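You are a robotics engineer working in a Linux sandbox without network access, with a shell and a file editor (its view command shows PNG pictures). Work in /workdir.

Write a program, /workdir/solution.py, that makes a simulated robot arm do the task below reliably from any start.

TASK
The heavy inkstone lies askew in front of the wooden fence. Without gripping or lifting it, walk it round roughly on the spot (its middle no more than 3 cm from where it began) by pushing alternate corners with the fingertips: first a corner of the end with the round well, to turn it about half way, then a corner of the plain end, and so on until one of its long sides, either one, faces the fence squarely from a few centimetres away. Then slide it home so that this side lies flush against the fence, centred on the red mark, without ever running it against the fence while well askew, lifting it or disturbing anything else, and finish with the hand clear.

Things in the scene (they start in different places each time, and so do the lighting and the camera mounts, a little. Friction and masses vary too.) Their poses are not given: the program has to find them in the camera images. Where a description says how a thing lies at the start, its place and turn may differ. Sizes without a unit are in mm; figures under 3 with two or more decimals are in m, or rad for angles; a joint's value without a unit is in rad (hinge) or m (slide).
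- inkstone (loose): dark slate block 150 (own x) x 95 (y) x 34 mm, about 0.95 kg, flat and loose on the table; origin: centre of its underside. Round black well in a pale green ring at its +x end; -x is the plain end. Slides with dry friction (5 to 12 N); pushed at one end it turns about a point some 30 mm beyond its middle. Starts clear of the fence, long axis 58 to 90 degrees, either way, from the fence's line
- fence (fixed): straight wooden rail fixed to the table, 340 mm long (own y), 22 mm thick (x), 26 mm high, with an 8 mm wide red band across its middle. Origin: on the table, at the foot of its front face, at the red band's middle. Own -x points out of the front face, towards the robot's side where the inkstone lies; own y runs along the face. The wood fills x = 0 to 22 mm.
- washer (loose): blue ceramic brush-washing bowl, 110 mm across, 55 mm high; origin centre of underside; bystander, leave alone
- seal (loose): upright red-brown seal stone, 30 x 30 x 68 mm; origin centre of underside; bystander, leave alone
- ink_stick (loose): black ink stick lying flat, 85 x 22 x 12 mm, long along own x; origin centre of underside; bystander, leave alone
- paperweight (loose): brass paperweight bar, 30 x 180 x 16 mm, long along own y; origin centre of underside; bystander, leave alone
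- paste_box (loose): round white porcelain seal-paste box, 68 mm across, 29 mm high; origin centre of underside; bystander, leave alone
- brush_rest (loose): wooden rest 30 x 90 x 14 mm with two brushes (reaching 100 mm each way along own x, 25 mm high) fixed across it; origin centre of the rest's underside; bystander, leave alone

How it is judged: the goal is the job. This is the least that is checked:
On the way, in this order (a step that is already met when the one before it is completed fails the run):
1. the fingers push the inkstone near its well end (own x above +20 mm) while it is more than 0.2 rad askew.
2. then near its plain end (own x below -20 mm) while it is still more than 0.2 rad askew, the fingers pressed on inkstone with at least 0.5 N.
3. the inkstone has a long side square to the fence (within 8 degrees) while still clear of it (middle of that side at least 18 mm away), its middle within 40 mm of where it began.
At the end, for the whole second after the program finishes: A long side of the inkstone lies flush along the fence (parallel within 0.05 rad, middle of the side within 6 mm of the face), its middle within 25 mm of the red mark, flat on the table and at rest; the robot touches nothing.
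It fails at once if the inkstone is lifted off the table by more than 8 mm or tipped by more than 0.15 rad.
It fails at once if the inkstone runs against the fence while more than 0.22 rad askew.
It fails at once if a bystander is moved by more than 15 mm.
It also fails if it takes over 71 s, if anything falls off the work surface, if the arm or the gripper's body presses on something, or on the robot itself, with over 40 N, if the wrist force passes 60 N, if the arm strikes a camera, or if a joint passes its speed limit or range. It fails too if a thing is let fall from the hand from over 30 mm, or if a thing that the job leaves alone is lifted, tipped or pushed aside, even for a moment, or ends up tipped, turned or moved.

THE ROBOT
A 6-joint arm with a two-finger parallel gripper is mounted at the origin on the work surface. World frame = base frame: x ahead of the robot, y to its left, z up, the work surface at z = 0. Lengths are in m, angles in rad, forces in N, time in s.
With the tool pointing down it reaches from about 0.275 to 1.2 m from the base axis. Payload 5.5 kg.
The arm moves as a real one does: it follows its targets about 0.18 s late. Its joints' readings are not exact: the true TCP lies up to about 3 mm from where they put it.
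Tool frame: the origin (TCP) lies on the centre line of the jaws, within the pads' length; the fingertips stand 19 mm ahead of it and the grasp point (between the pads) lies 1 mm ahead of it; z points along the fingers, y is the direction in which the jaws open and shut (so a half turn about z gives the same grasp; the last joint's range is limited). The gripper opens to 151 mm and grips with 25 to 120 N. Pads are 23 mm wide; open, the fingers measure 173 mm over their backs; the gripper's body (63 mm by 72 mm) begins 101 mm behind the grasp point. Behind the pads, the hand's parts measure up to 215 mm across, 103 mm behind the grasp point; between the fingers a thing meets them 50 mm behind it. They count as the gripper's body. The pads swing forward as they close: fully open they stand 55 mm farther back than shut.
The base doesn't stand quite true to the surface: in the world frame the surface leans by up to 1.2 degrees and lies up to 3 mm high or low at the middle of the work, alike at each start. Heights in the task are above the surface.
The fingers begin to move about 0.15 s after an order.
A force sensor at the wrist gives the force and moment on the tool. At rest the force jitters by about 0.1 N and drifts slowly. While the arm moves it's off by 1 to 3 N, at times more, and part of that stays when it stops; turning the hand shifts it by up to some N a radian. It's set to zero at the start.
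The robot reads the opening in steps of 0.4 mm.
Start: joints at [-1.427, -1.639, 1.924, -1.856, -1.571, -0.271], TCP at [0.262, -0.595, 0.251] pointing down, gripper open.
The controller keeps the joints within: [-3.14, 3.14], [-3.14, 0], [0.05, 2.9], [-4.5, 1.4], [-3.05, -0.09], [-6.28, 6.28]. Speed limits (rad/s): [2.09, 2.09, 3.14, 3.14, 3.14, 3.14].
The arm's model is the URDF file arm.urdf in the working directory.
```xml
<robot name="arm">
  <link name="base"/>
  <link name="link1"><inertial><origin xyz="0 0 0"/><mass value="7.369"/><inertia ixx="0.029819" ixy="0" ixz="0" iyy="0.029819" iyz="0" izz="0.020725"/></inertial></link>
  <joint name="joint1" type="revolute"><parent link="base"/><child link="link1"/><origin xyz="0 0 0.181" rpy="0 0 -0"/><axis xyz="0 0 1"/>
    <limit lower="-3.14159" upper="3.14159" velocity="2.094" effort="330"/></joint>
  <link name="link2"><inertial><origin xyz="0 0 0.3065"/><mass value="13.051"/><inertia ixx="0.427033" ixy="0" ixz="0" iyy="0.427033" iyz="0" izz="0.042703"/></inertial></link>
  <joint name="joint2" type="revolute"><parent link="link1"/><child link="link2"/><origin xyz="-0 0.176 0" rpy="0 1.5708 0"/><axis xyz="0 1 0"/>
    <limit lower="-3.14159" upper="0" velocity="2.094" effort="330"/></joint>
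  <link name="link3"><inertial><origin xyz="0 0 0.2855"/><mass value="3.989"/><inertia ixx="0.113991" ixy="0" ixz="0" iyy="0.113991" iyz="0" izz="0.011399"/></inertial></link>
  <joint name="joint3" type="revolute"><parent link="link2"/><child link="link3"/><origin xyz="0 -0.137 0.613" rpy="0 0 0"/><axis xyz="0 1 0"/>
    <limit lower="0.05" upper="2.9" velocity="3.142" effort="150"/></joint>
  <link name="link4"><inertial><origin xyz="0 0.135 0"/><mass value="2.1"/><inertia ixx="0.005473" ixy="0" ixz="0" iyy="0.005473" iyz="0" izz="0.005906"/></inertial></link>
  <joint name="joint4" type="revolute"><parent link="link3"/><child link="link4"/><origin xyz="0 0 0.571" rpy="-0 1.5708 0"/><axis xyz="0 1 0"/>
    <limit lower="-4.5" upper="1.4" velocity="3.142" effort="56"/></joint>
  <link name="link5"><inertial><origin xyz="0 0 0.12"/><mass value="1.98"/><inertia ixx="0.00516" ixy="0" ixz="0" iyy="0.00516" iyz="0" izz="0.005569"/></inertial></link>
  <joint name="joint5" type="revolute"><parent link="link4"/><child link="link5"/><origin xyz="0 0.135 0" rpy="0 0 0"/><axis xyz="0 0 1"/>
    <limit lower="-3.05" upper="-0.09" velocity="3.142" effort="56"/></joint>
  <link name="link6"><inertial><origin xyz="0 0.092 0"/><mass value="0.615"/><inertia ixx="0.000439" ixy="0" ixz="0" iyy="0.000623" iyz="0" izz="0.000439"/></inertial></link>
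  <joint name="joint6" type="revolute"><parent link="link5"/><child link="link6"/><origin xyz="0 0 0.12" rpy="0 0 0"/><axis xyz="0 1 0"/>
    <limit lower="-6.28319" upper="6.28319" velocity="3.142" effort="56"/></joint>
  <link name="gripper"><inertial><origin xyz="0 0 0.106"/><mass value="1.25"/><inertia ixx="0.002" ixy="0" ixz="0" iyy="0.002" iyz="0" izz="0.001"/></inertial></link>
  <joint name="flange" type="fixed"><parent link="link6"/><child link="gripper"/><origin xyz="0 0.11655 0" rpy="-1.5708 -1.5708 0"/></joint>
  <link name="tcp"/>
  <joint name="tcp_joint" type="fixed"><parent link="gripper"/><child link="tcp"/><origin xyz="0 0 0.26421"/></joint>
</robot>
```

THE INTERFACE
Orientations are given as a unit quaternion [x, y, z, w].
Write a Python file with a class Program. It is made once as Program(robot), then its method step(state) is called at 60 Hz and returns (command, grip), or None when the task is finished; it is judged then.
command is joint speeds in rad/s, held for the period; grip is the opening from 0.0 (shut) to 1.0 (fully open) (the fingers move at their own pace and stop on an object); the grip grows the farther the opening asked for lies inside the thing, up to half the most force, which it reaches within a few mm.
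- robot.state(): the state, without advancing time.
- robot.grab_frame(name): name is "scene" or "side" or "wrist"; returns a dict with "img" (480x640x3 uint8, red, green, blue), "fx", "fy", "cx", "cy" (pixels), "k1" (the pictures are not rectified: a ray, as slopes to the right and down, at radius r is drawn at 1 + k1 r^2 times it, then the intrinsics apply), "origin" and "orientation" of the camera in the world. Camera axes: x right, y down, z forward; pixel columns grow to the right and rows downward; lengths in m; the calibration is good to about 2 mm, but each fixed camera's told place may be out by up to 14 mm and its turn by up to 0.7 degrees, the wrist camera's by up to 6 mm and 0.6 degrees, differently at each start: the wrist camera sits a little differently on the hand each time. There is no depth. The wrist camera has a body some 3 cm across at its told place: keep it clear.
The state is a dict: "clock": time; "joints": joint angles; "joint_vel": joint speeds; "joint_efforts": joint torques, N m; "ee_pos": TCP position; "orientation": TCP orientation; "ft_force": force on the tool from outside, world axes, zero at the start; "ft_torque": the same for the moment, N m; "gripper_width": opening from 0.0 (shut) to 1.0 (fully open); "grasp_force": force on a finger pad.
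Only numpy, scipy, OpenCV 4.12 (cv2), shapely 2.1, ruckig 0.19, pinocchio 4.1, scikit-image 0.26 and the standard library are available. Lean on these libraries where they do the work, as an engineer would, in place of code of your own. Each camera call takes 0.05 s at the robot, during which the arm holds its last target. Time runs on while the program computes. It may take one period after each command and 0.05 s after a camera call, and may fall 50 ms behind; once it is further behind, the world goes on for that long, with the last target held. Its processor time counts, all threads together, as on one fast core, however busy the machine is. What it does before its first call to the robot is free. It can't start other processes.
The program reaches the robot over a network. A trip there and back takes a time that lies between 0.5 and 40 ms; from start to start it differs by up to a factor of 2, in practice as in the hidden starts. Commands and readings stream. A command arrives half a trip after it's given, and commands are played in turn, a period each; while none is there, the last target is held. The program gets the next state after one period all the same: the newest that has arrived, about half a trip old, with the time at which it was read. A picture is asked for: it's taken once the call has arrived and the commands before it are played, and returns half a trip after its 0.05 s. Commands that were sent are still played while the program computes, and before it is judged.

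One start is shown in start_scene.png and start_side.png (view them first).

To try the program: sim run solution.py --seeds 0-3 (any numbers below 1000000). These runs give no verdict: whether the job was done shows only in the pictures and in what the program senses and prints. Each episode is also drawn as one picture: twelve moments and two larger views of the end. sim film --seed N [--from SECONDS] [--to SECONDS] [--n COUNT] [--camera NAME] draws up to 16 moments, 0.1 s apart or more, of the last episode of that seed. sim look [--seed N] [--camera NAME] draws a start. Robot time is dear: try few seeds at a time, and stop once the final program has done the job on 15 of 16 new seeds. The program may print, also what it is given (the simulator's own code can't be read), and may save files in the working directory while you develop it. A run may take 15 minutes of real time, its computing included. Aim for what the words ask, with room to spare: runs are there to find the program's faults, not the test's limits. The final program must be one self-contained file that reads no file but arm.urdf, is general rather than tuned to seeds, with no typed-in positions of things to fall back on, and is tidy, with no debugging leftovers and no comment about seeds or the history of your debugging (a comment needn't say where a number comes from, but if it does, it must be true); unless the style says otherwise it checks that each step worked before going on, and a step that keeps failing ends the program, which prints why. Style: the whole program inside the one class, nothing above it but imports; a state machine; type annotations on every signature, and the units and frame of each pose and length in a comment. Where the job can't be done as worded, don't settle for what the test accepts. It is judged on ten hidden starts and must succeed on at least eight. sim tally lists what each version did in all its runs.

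View /workdir/start_scene.png

View /workdir/start_side.png

```bash
cd /workdir; ls -la; sim --help; sim run --help; sim look --help; sim film --help; nproc; python3 -V
```

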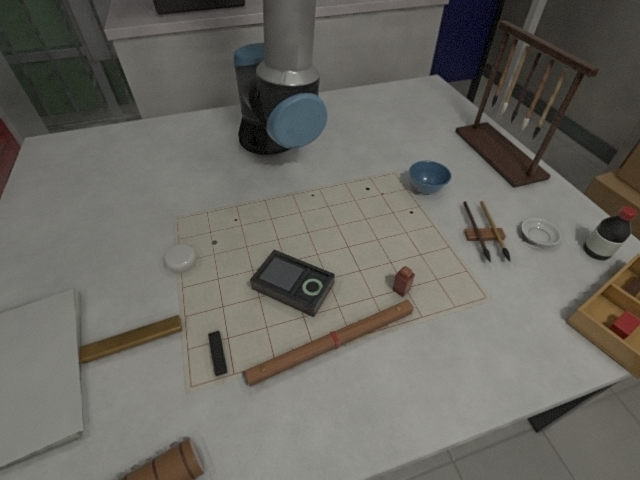

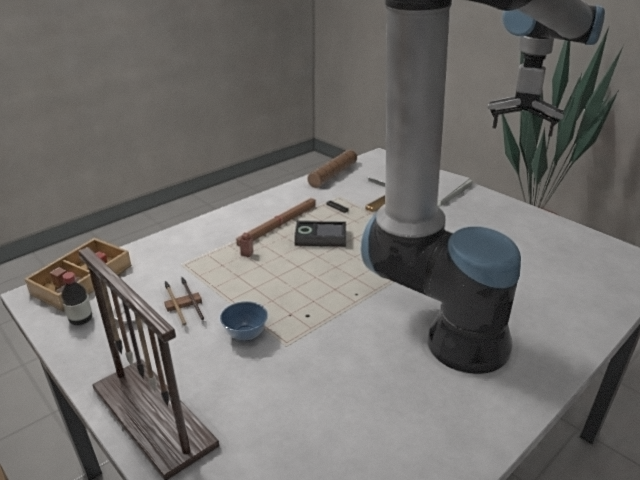

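```text
total 788
drwxr-xr-x  3 agent agent   4096 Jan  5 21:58 .
drwxr-xr-x 23 root  root    4096 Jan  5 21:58 ..
-rw-r--r--  1 agent agent   2863 Jan  1  1970 arm.urdf
drwxr-xr-x  2 agent agent   4096 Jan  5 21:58 pics
-rw-r--r--  1 agent agent 391496 Jan  1  1970 start_scene.png
-rw-r--r--  1 agent agent 396680 Jan  1  1970 start_side.png
usage: sim [-h] {run,look,film,tally} ...

positional arguments:
  {run,look,film,tally}

options:
  -h, --help            show this help message and exit
usage: sim run [-h] [--seeds SEEDS] [--film] program

positional arguments:
  program

options:
  -h, --help     show this help message and exit
  --seeds SEEDS
  --film
usage: sim look [-h] [--seed SEED] [--camera CAMERA]

options:
  -h, --help       show this help message and exit
  --seed SEED
  --camera CAMERA
usage: sim film [-h] [--seed SEED] [--from START] [--to STOP] [--n N]
                [--camera CAMERA]

options:
  -h, --help       show this help message and exit
  --seed SEED
  --from START
  --to STOP
  --n N
  --camera CAMERA
4
Python 3.13.15
```

```bash
cd /workdir; for s in 1 2 3 4 5 6; do sim look --seed $s --camera scene; done; sim look --seed 1 --camera wrist; ls pics; sim tally
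```

```text
picture: /workdir/pics/look_1.png
picture: /workdir/pics/look_2.png
picture: /workdir/pics/look_3.png
picture: /workdir/pics/look_4.png
picture: /workdir/pics/look_5.png
picture: /workdir/pics/look_6.png
picture: /workdir/pics/look_7.png
look_1.png
look_2.png
look_3.png
look_4.png
look_5.png
look_6.png
look_7.png
no runs yet
```

```bash
cd /workdir; python3 -c "
import cv2,numpy as np
I=[cv2.imread(f'pics/look_{i}.png') for i in range(1,8)]
print([i.shape for i in I])
cv2.imwrite('m.png',np.vstack([np.hstack(I[:3]),np.hstack(I[3:6])]))"
```

View /workdir/m.png

View /workdir/pics/look_7.png

```text
[(480, 640, 3), (480, 640, 3), (480, 640, 3), (480, 640, 3), (480, 640, 3), (480, 640, 3), (480, 640, 3)]
```

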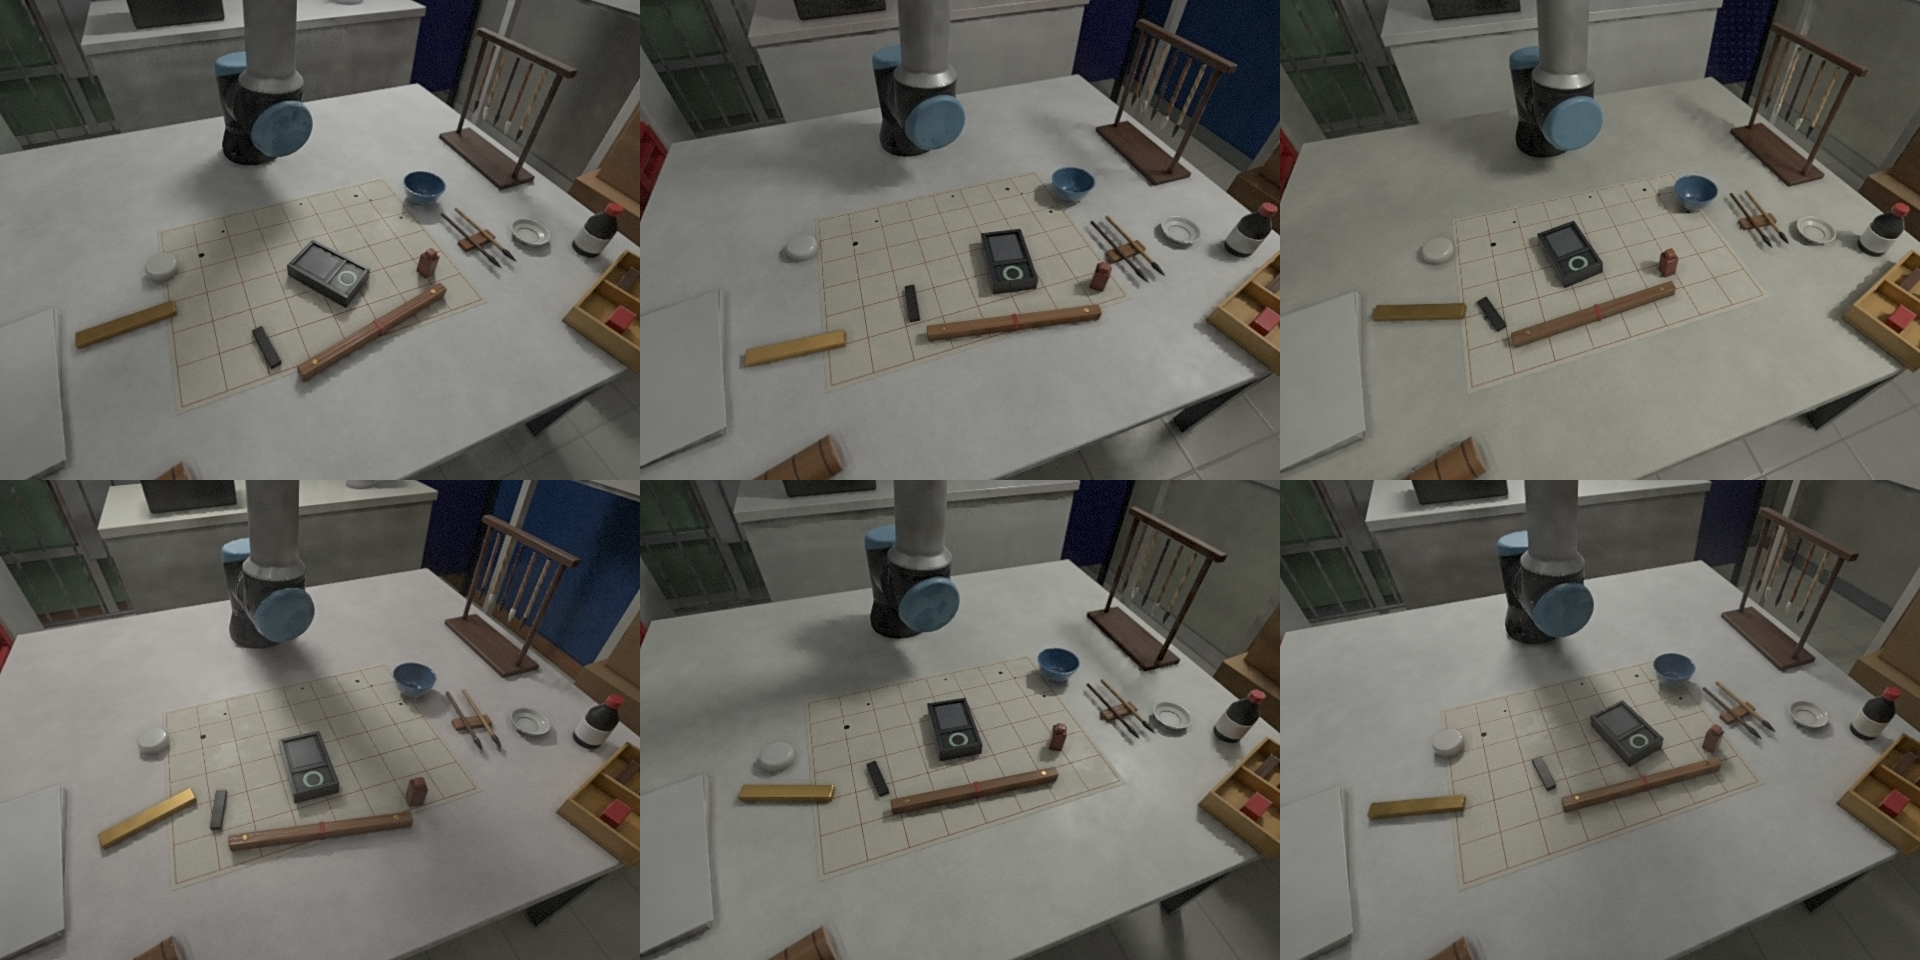

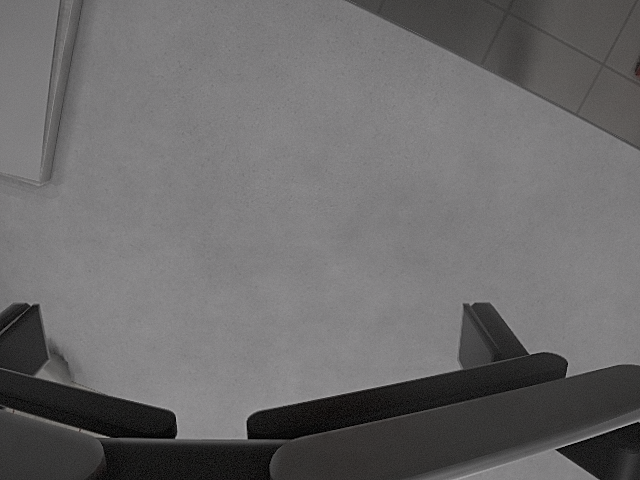

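```bash
cd /workdir; mkdir -p data; cat > probe.py <<'E'
import numpy as np, pickle, time
from scipy.spatial.transform import Rotation as R
np.set_printoptions(precision=4,suppress=True)
class Program:
    def __init__(s,robot):
        s.r=robot
    def step(s,st):
        print(st)
        Rt=R.from_quat(st['orientation']).as_matrix(); print(Rt)
        for n in ('scene','side','wrist'):
            f=s.r.grab_frame(n); print(n,{k:v for k,v in f.items() if k!='img'}); Rc=R.from_quat(f['orientation']).as_matrix(); print(Rc)
        print(Rt.T@(np.array(f['origin'])-st['ee_pos']),Rt.T@Rc)
        return None
E
sim run probe.py --seeds 1
```

```text
seed 1: ran (1.49 s)
  peaks (forces smoothed over 0.04 s; joint_speed as a share of its limit): {'wrist_N': 0.03, 'joint_speed': 0.0}
  printed:
    {'clock': 0.0, 'joints': array([-1.427 , -1.6387,  1.9242, -1.8563, -1.5708, -0.271 ]), 'joint_vel': array([-0.0004,  0.0002, -0.0014,  0.0001,  0.0013,  0.0011]), 'joint_efforts': array([ -0.732 , -39.9608, -47.2232,  -4.547 ,  -0.0302,   0.0123]), 'ee_pos': array([ 0.262 , -0.5949,  0.251 ]), 'orientation': array([ 0.8376, -0.5464,  0.    ,  0.    ]), 'ft_force': array([0., 0., 0.]), 'ft_torque': array([0.0141, 0.0094, 0.0053]), 'grasp_force': 0.0, 'gripper_width': 1.0006763925729443}
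    [[ 0.403  -0.9152 -0.    ]
     [-0.9152 -0.403  -0.    ]
     [ 0.      0.     -1.    ]]
    scene {'fx': 369.8219736453166, 'fy': 369.8219736453166, 'cx': 321.3656490039069, 'cy': 237.51692568387892, 'k1': -0.012889349452286711, 'origin': array([ 1.0205, -0.1789,  0.6282]), 'orientation': array([ 0.7612,  0.5281, -0.2045, -0.3161])}
    [[ 0.3587  0.6746 -0.6451]
     [ 0.9332 -0.2425  0.2653]
     [ 0.0226 -0.6972 -0.7165]]
    side {'fx': 561.3577862610852, 'fy': 561.3577862610852, 'cx': 315.9140767788654, 'cy': 248.91999984079848, 'k1': -0.11940277049799111, 'origin': array([-0.4745,  0.9067,  0.8307]), 'orientation': array([-0.3367,  0.8062, -0.4419,  0.2035])}
    [[-0.6904 -0.363   0.6257]
     [-0.7227  0.3827 -0.5755]
     [-0.0305 -0.8496 -0.5266]]
    wrist {'fx': 522.3021989461076, 'fy': 522.3021989461076, 'cx': 318.1194372913697, 'cy': 247.47756934694158, 'k1': -0.08626941552444944, 'origin': array([ 0.2766, -0.6822,  0.4535]), 'orientation': array([-0.2036,  0.9657,  0.1577, -0.0331])}
    [[-0.9149 -0.3827 -0.1281]
     [-0.4036  0.8674  0.2911]
     [-0.0003  0.318  -0.9481]]
    [ 0.0858  0.0218 -0.2025] [[ 0.0007 -0.9481 -0.318 ]
     [ 1.      0.0007 -0.0001]
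     [ 0.0003 -0.318   0.9481]]
1 run
```

```bash
cd /workdir; cat > probe.py <<'E'
import numpy as np, pickle, time, pinocchio as pin
from scipy.spatial.transform import Rotation as R
np.set_printoptions(precision=4,suppress=True)
class Program:
    def __init__(s,robot):
        s.r=robot; s.m=pin.buildModelFromUrdf('arm.urdf'); s.d=s.m.createData(); s.f=s.m.getFrameId('tcp'); s.g=s.run(); s.log=[]
    def ik(s,p,q):
        c,n=np.cos(p[3]),np.sin(p[3]); Rg=np.array([[c,n,0],[n,-c,0],[0,0,-1]])
        for i in range(3):
            J=pin.computeFrameJacobian(s.m,s.d,q,s.f,pin.LOCAL_WORLD_ALIGNED); pin.framesForwardKinematics(s.m,s.d,q); M=s.d.oMf[s.f]
            q=q+np.linalg.solve(J,np.r_[p[:3]-M.translation,pin.log3(Rg@M.rotation.T)])
        return q
    def move(s,p,T):
        p=np.array(p);p0=s.p;n=int(T*60)
        for i in range(1,n+1):
            u=i/n;u=u**3*(10-15*u+6*u*u);s.p=p0+(p-p0)*u
            q=s.ik(s.p,s.q);v=(q-s.q)*60;s.q=q;yield v
        for i in range(40):
            yield np.zeros(6)
            if i%8==7: print(i,np.round((s.st['ee_pos']-p[:3])*1e3,2),end=' ')
        print(s.st['ft_force'],s.st['gripper_width'])
    def snap(s,*ns):
        for n in ns:
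            f=s.r.grab_frame(n);f['name']=n;f['st']=s.r.state();f['p']=s.p;s.log.append(f)
    def run(s):
        s.q=s.st['joints'].copy();Rt=R.from_quat(s.st['orientation']).as_matrix();s.p=np.r_[s.st['ee_pos'],np.arctan2(Rt[1,0],Rt[0,0])];s.grip=0.
        s.snap('scene','side')
        yield from s.move([.58,0.,.22,-1.57],2.2);s.snap('wrist')
        yield from s.move([.56,0.,.22,0],1.3);s.snap('wrist','scene','side')
        yield from s.move([.56,0.,.12,1.57],1.3);s.snap('wrist','scene','side')
        s.grip=.6
        yield from s.move([.50,0.,.12,0],1.3);s.snap('wrist','scene','side')
        pickle.dump(s.log,open('data/p_%d.pkl'%int(time.time()*1000%1e8+s.log[0]['cx']*1000%1000),'wb'))
    def step(s,st):
        s.st=st
        v=next(s.g,None)
        return None if v is None else (v,s.grip)
E
sim run probe.py --seeds 1-4; ls data
```

```text
seed 1: ran (10.83 s)
  peaks (forces smoothed over 0.04 s; joint_speed as a share of its limit): {'wrist_N': 1.49, 'joint_speed': 0.68}
  printed:
    7 [-1.01 -1.97  0.1 ] 15 [-0.27 -0.51  0.02] 23 [-0.07 -0.13  0.  ] 31 [-0.01 -0.03  0.  ] 39 [-0.   -0.01  0.  ] [-0.2848  0.1112 -0.11  ] -0.0
    7 [0.26 0.   0.01] 15 [0.07 0.   0.  ] 23 [0.02 0.   0.  ] 31 [0. 0. 0.] 39 [0. 0. 0.] [ 0.2001  0.3609 -0.0109] 0.0
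    7 [-0.09  0.02  1.18] 15 [-0.04  0.01  0.3 ] 23 [-0.01  0.    0.08] 31 [-0.   -0.    0.02] 39 [-0.    0.    0.01] [-0.1007  0.7367  0.1013] -0.0
    7 [0.77 0.   0.02] 15 [0.21 0.   0.01] 23 [ 0.05 -0.    0.  ] 31 [ 0.01 -0.    0.  ] 39 [ 0.  0. -0.] [0.2544 0.3979 0.0807] 0.5993899204244032
seed 2: ran (10.83 s)
  peaks (forces smoothed over 0.04 s; joint_speed as a share of its limit): {'wrist_N': 1.49, 'joint_speed': 0.68}
  printed:
    7 [-1.01 -1.97  0.09] 15 [-0.27 -0.52  0.02] 23 [-0.07 -0.13  0.01] 31 [-0.01 -0.03  0.  ] 39 [-0.   -0.01  0.  ] [-0.0854 -0.2803 -0.0899] -0.0
    7 [0.26 0.   0.01] 15 [ 0.07 -0.    0.01] 23 [ 0.02 -0.    0.  ] 31 [ 0.01 -0.    0.  ] 39 [0. 0. 0.] [ 0.1891  0.2048 -0.0112] 0.0
    7 [-0.09  0.02  1.18] 15 [-0.03  0.01  0.3 ] 23 [-0.01  0.    0.08] 31 [ 0.   -0.    0.02] 39 [-0.   -0.    0.01] [-0.001   0.1502  0.0556] 0.0
    7 [0.77 0.01 0.02] 15 [0.21 0.   0.01] 23 [ 0.06 -0.    0.01] 31 [0.01 0.   0.  ] 39 [ 0.01 -0.    0.  ] [ 0.1544 -0.0283 -0.088 ] 0.5993899204244032
seed 3: ran (10.83 s)
  peaks (forces smoothed over 0.04 s; joint_speed as a share of its limit): {'wrist_N': 1.49, 'joint_speed': 0.68}
  printed:
    7 [-1.01 -1.97  0.09] 15 [-0.27 -0.51  0.02] 23 [-0.07 -0.13  0.  ] 31 [-0.02 -0.03  0.  ] 39 [-0.   -0.01 -0.  ] [-0.1114 -0.3161 -0.2134] 0.0
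    7 [0.26 0.   0.01] 15 [ 0.07 -0.    0.  ] 23 [ 0.02 -0.    0.  ] 31 [ 0.01 -0.    0.  ] 39 [ 0. -0.  0.] [-0.2303  0.028  -0.1259] -0.0
    7 [-0.09  0.02  1.18] 15 [-0.03  0.01  0.3 ] 23 [-0.01  0.    0.07] 31 [-0.    0.    0.02] 39 [-0.  0.  0.] [-0.424  -0.2505 -0.1271] 0.0
    7 [0.77 0.   0.02] 15 [ 0.21 -0.    0.01] 23 [ 0.05 -0.    0.  ] 31 [ 0.02 -0.    0.  ] 39 [ 0. -0.  0.] [-0.0708 -0.0845 -0.2009] 0.5993899204244032
seed 4: ran (10.88 s)
  peaks (forces smoothed over 0.04 s; joint_speed as a share of its limit): {'wrist_N': 1.48, 'joint_speed': 0.68}
  printed:
    7 [-1.01 -1.97  0.1 ] 15 [-0.27 -0.51  0.02] 23 [-0.07 -0.13  0.  ] 31 [-0.01 -0.03  0.  ] 39 [-0.   -0.01  0.  ] [ 0.0034  0.2634 -0.0258] -0.0
    7 [0.26 0.   0.01] 15 [ 0.07 -0.    0.01] 23 [ 0.02 -0.    0.  ] 31 [ 0.01 -0.    0.  ] 39 [ 0. -0.  0.] [0.4613 0.0845 0.0035] 0.0
    7 [-0.09  0.02  1.18] 15 [-0.03  0.01  0.3 ] 23 [-0.01  0.    0.08] 31 [-0.   -0.    0.02] 39 [ 0.   -0.    0.01] [0.7065 0.0921 0.1749] 0.0
    7 [0.77 0.   0.02] 15 [0.21 0.   0.01] 23 [0.06 0.   0.  ] 31 [ 0.01  0.   -0.  ] 39 [ 0.01 -0.    0.  ] [ 0.4215 -0.123   0.1538] 0.5993899204244032
seed 1 drawn, picture: /workdir/pics/film_5_1.png
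seed 2 drawn, picture: /workdir/pics/film_5_2.png
seed 3 drawn, picture: /workdir/pics/film_5_3.png
seed 4 drawn, picture: /workdir/pics/film_5_4.png
4 run
p_86392841.pkl
p_86393725.pkl
p_86393752.pkl
p_86394186.pkl
```

```bash
cd /workdir; python3 -c "
import cv2,numpy as np,pickle,glob
L=[pickle.load(open(f,'rb')) for f in sorted(glob.glob('data/p_*'))]
cv2.imwrite('m.png',np.vstack([np.hstack([f['img'][...,::-1] for f in l if f['name']=='wrist'][:3]) for l in L]))
l=L[0]
cv2.imwrite('m2.png',np.vstack([np.hstack([f['img'][...,::-1] for f in l[i:i+3]]) for i in (3,6,9)]))
for l in L:
  for f in l[:3]: print({k:f[k] for k in ('fx','cx','cy','k1','origin')})
"
```

View /workdir/m.png

View /workdir/m2.png

```text
{'fx': 369.8219736453166, 'cx': 321.3656490039069, 'cy': 237.51692568387892, 'k1': -0.012889349452286711, 'origin': array([ 1.03243567, -0.1610875 ,  0.65420476])}
{'fx': 561.3577862610852, 'cx': 315.9140767788654, 'cy': 248.91999984079848, 'k1': -0.11940277049799111, 'origin': array([-0.49479313,  0.92483776,  0.81967285])}
{'fx': 522.3021989461076, 'cx': 318.1194372913697, 'cy': 247.47756934694158, 'k1': -0.08626941552444944, 'origin': array([ 0.55828795, -0.08585443,  0.42249591])}
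{'fx': 369.8219736453166, 'cx': 321.3656490039069, 'cy': 237.51692568387892, 'k1': -0.012889349452286711, 'origin': array([ 1.03063259, -0.14744047,  0.65242482])}
{'fx': 561.3577862610852, 'cx': 315.9140767788654, 'cy': 248.91999984079848, 'k1': -0.11940277049799111, 'origin': array([-0.47633236,  0.9154262 ,  0.85393344])}
{'fx': 522.3021989461076, 'cx': 318.1194372913697, 'cy': 247.47756934694158, 'k1': -0.08626941552444944, 'origin': array([ 0.55830634, -0.08585382,  0.42248619])}
{'fx': 369.8219736453166, 'cx': 321.3656490039069, 'cy': 237.51692568387892, 'k1': -0.012889349452286711, 'origin': array([ 1.02045752, -0.17894761,  0.62818891])}
{'fx': 561.3577862610852, 'cx': 315.9140767788654, 'cy': 248.91999984079848, 'k1': -0.11940277049799111, 'origin': array([-0.47451499,  0.90673298,  0.8307207 ])}
{'fx': 522.3021989461076, 'cx': 318.1194372913697, 'cy': 247.47756934694158, 'k1': -0.08626941552444944, 'origin': array([ 0.558291  , -0.08585025,  0.42249376])}
{'fx': 369.8219736453166, 'cx': 321.3656490039069, 'cy': 237.51692568387892, 'k1': -0.012889349452286711, 'origin': array([ 1.02906633, -0.13847643,  0.66081273])}
{'fx': 561.3577862610852, 'cx': 315.9140767788654, 'cy': 248.91999984079848, 'k1': -0.11940277049799111, 'origin': array([-0.4594449 ,  0.87672955,  0.84547069])}
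{'fx': 522.3021989461076, 'cx': 318.1194372913697, 'cy': 247.47756934694158, 'k1': -0.08626941552444944, 'origin': array([ 0.55829121, -0.08584881,  0.42249483])}
```

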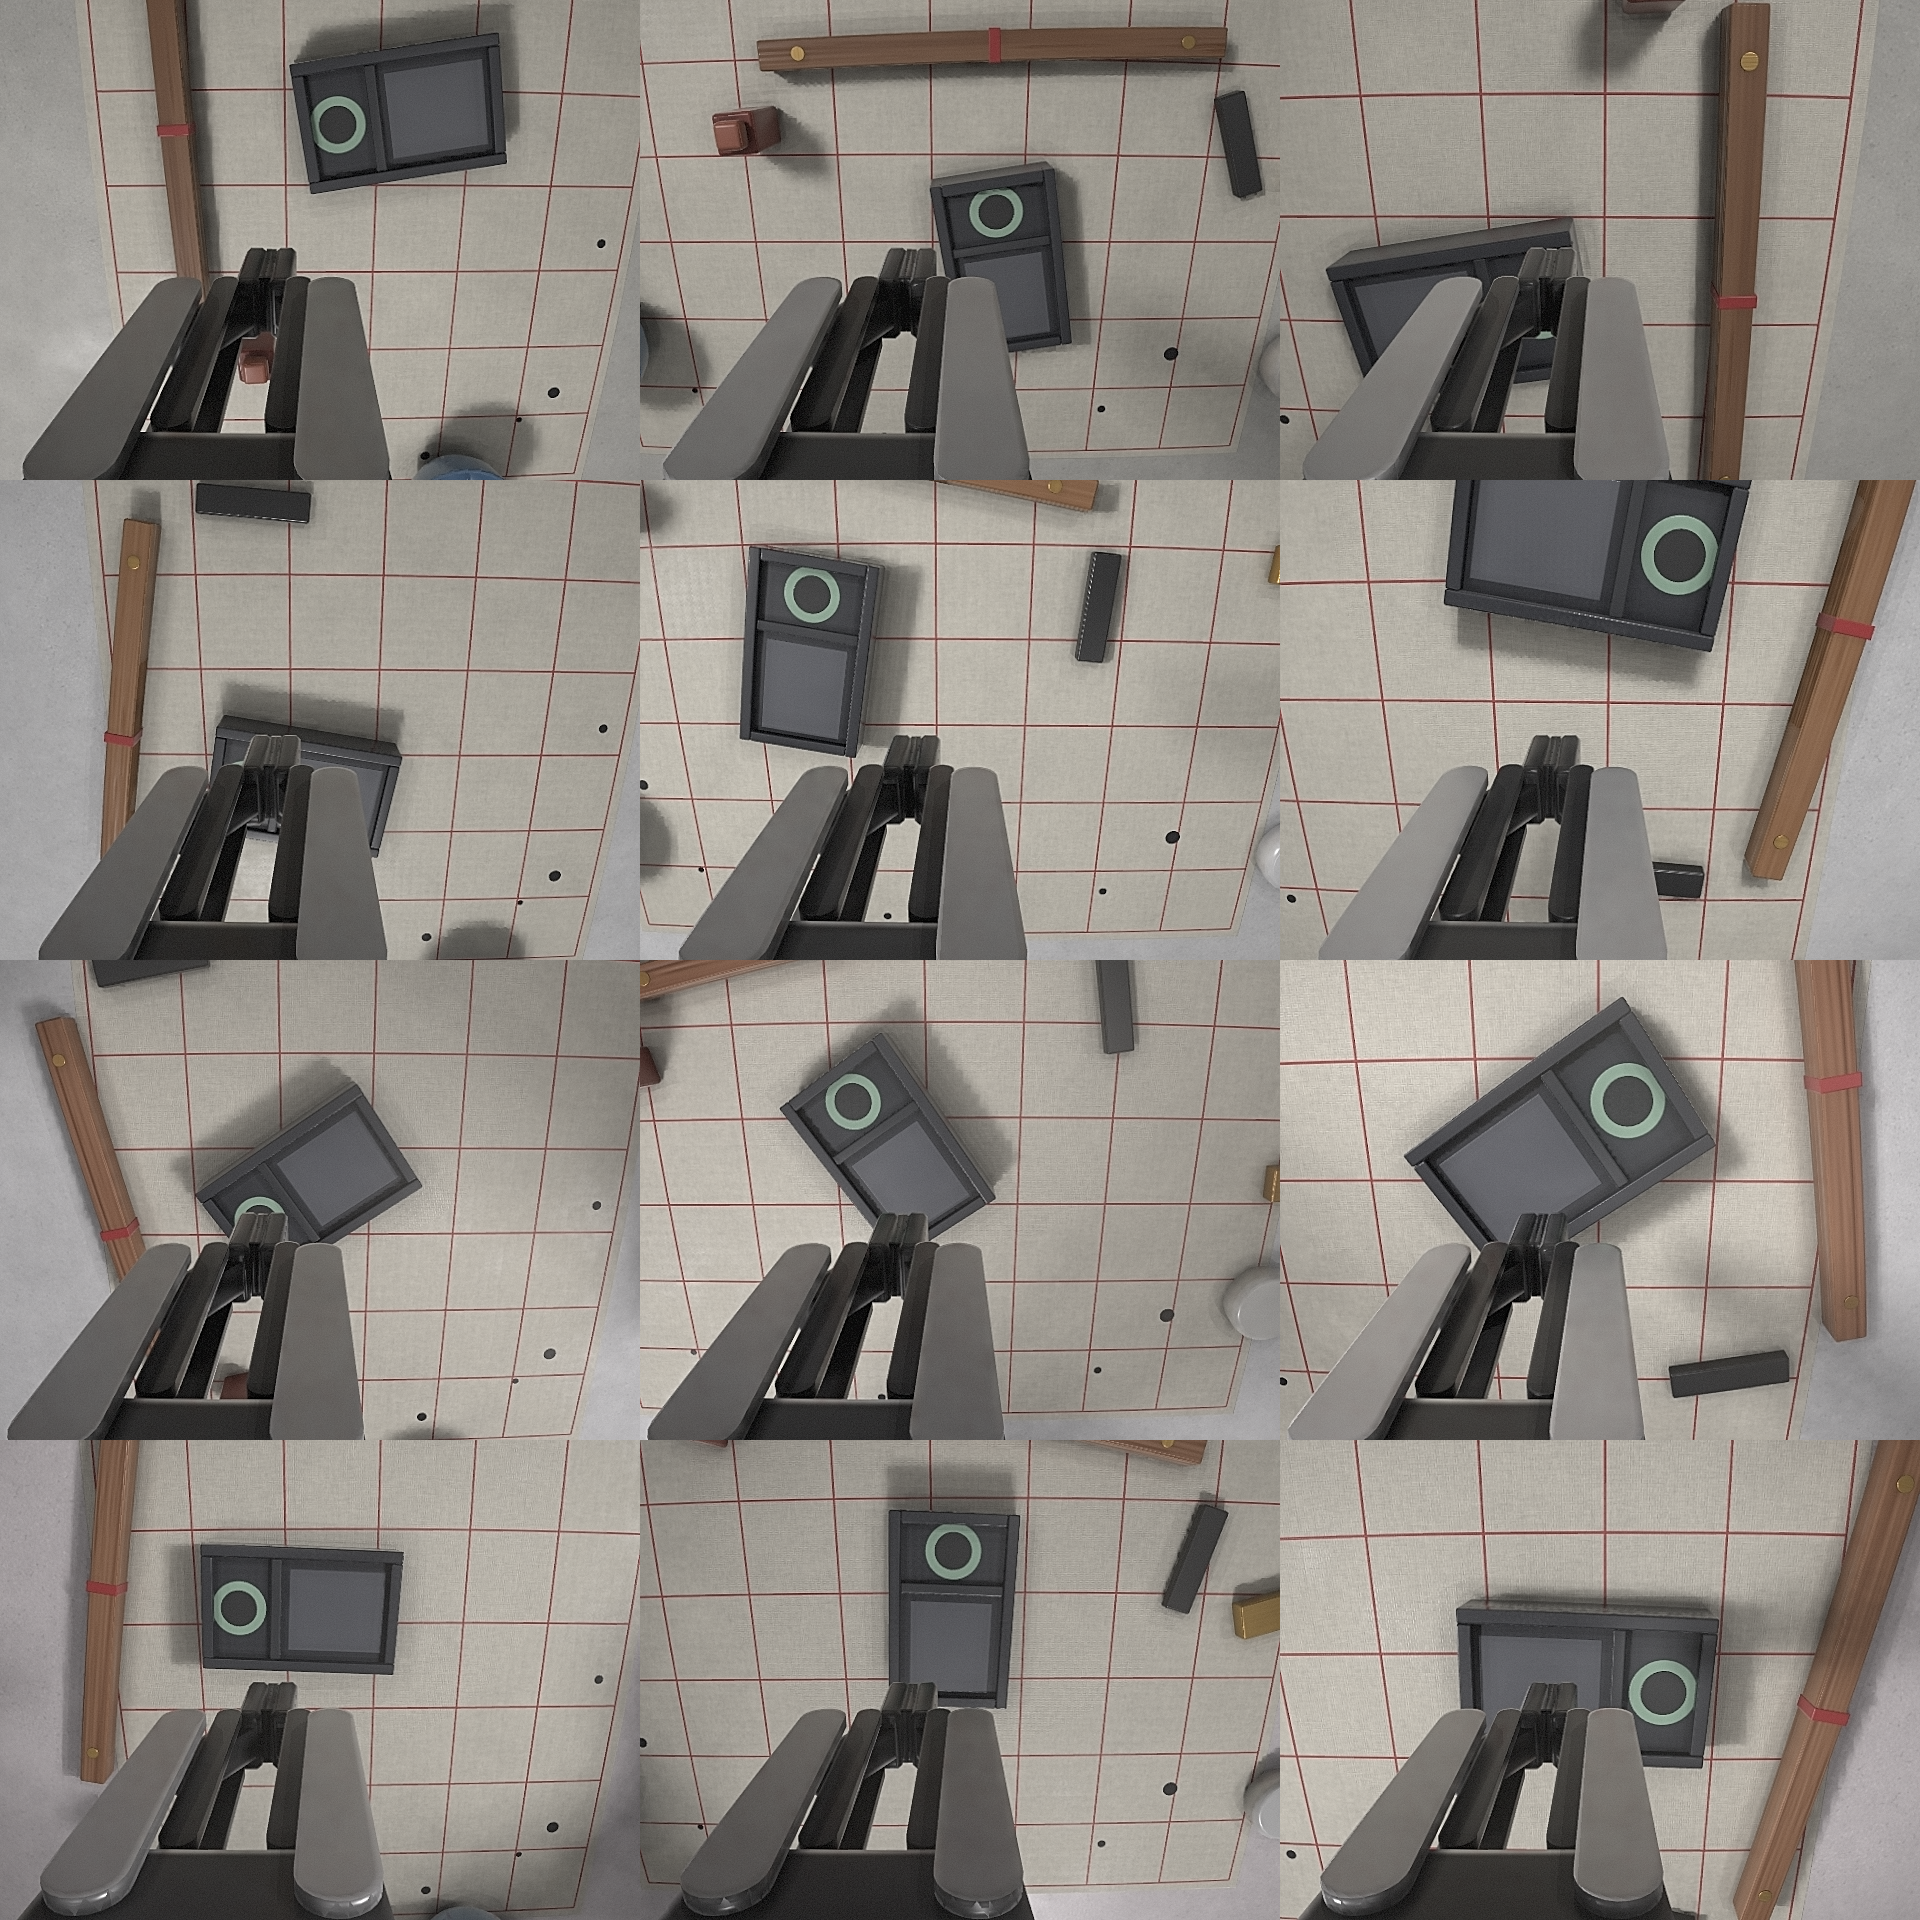

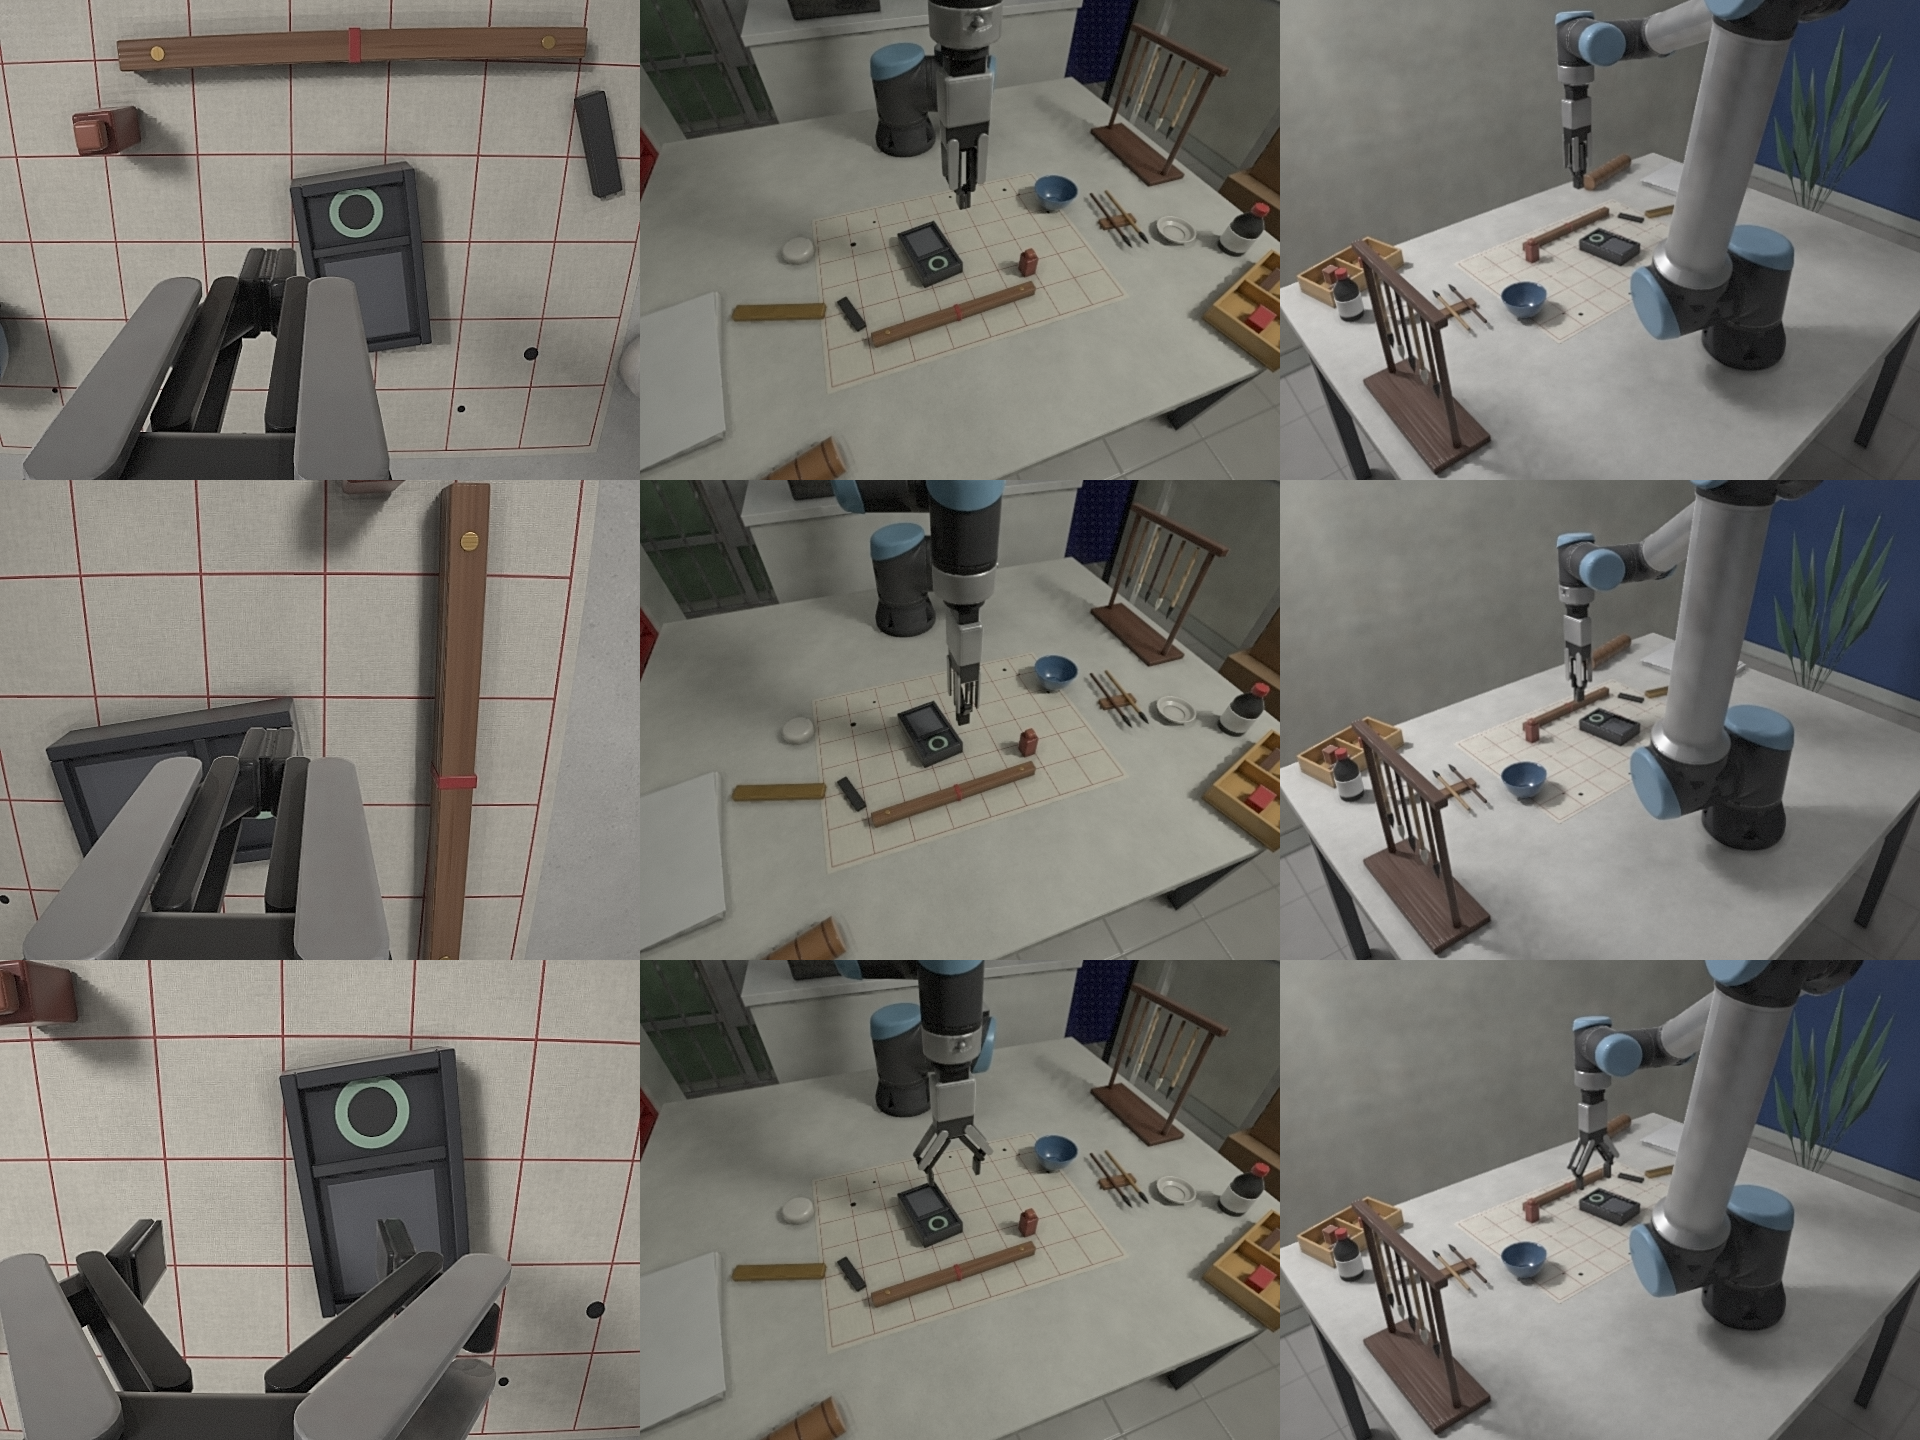

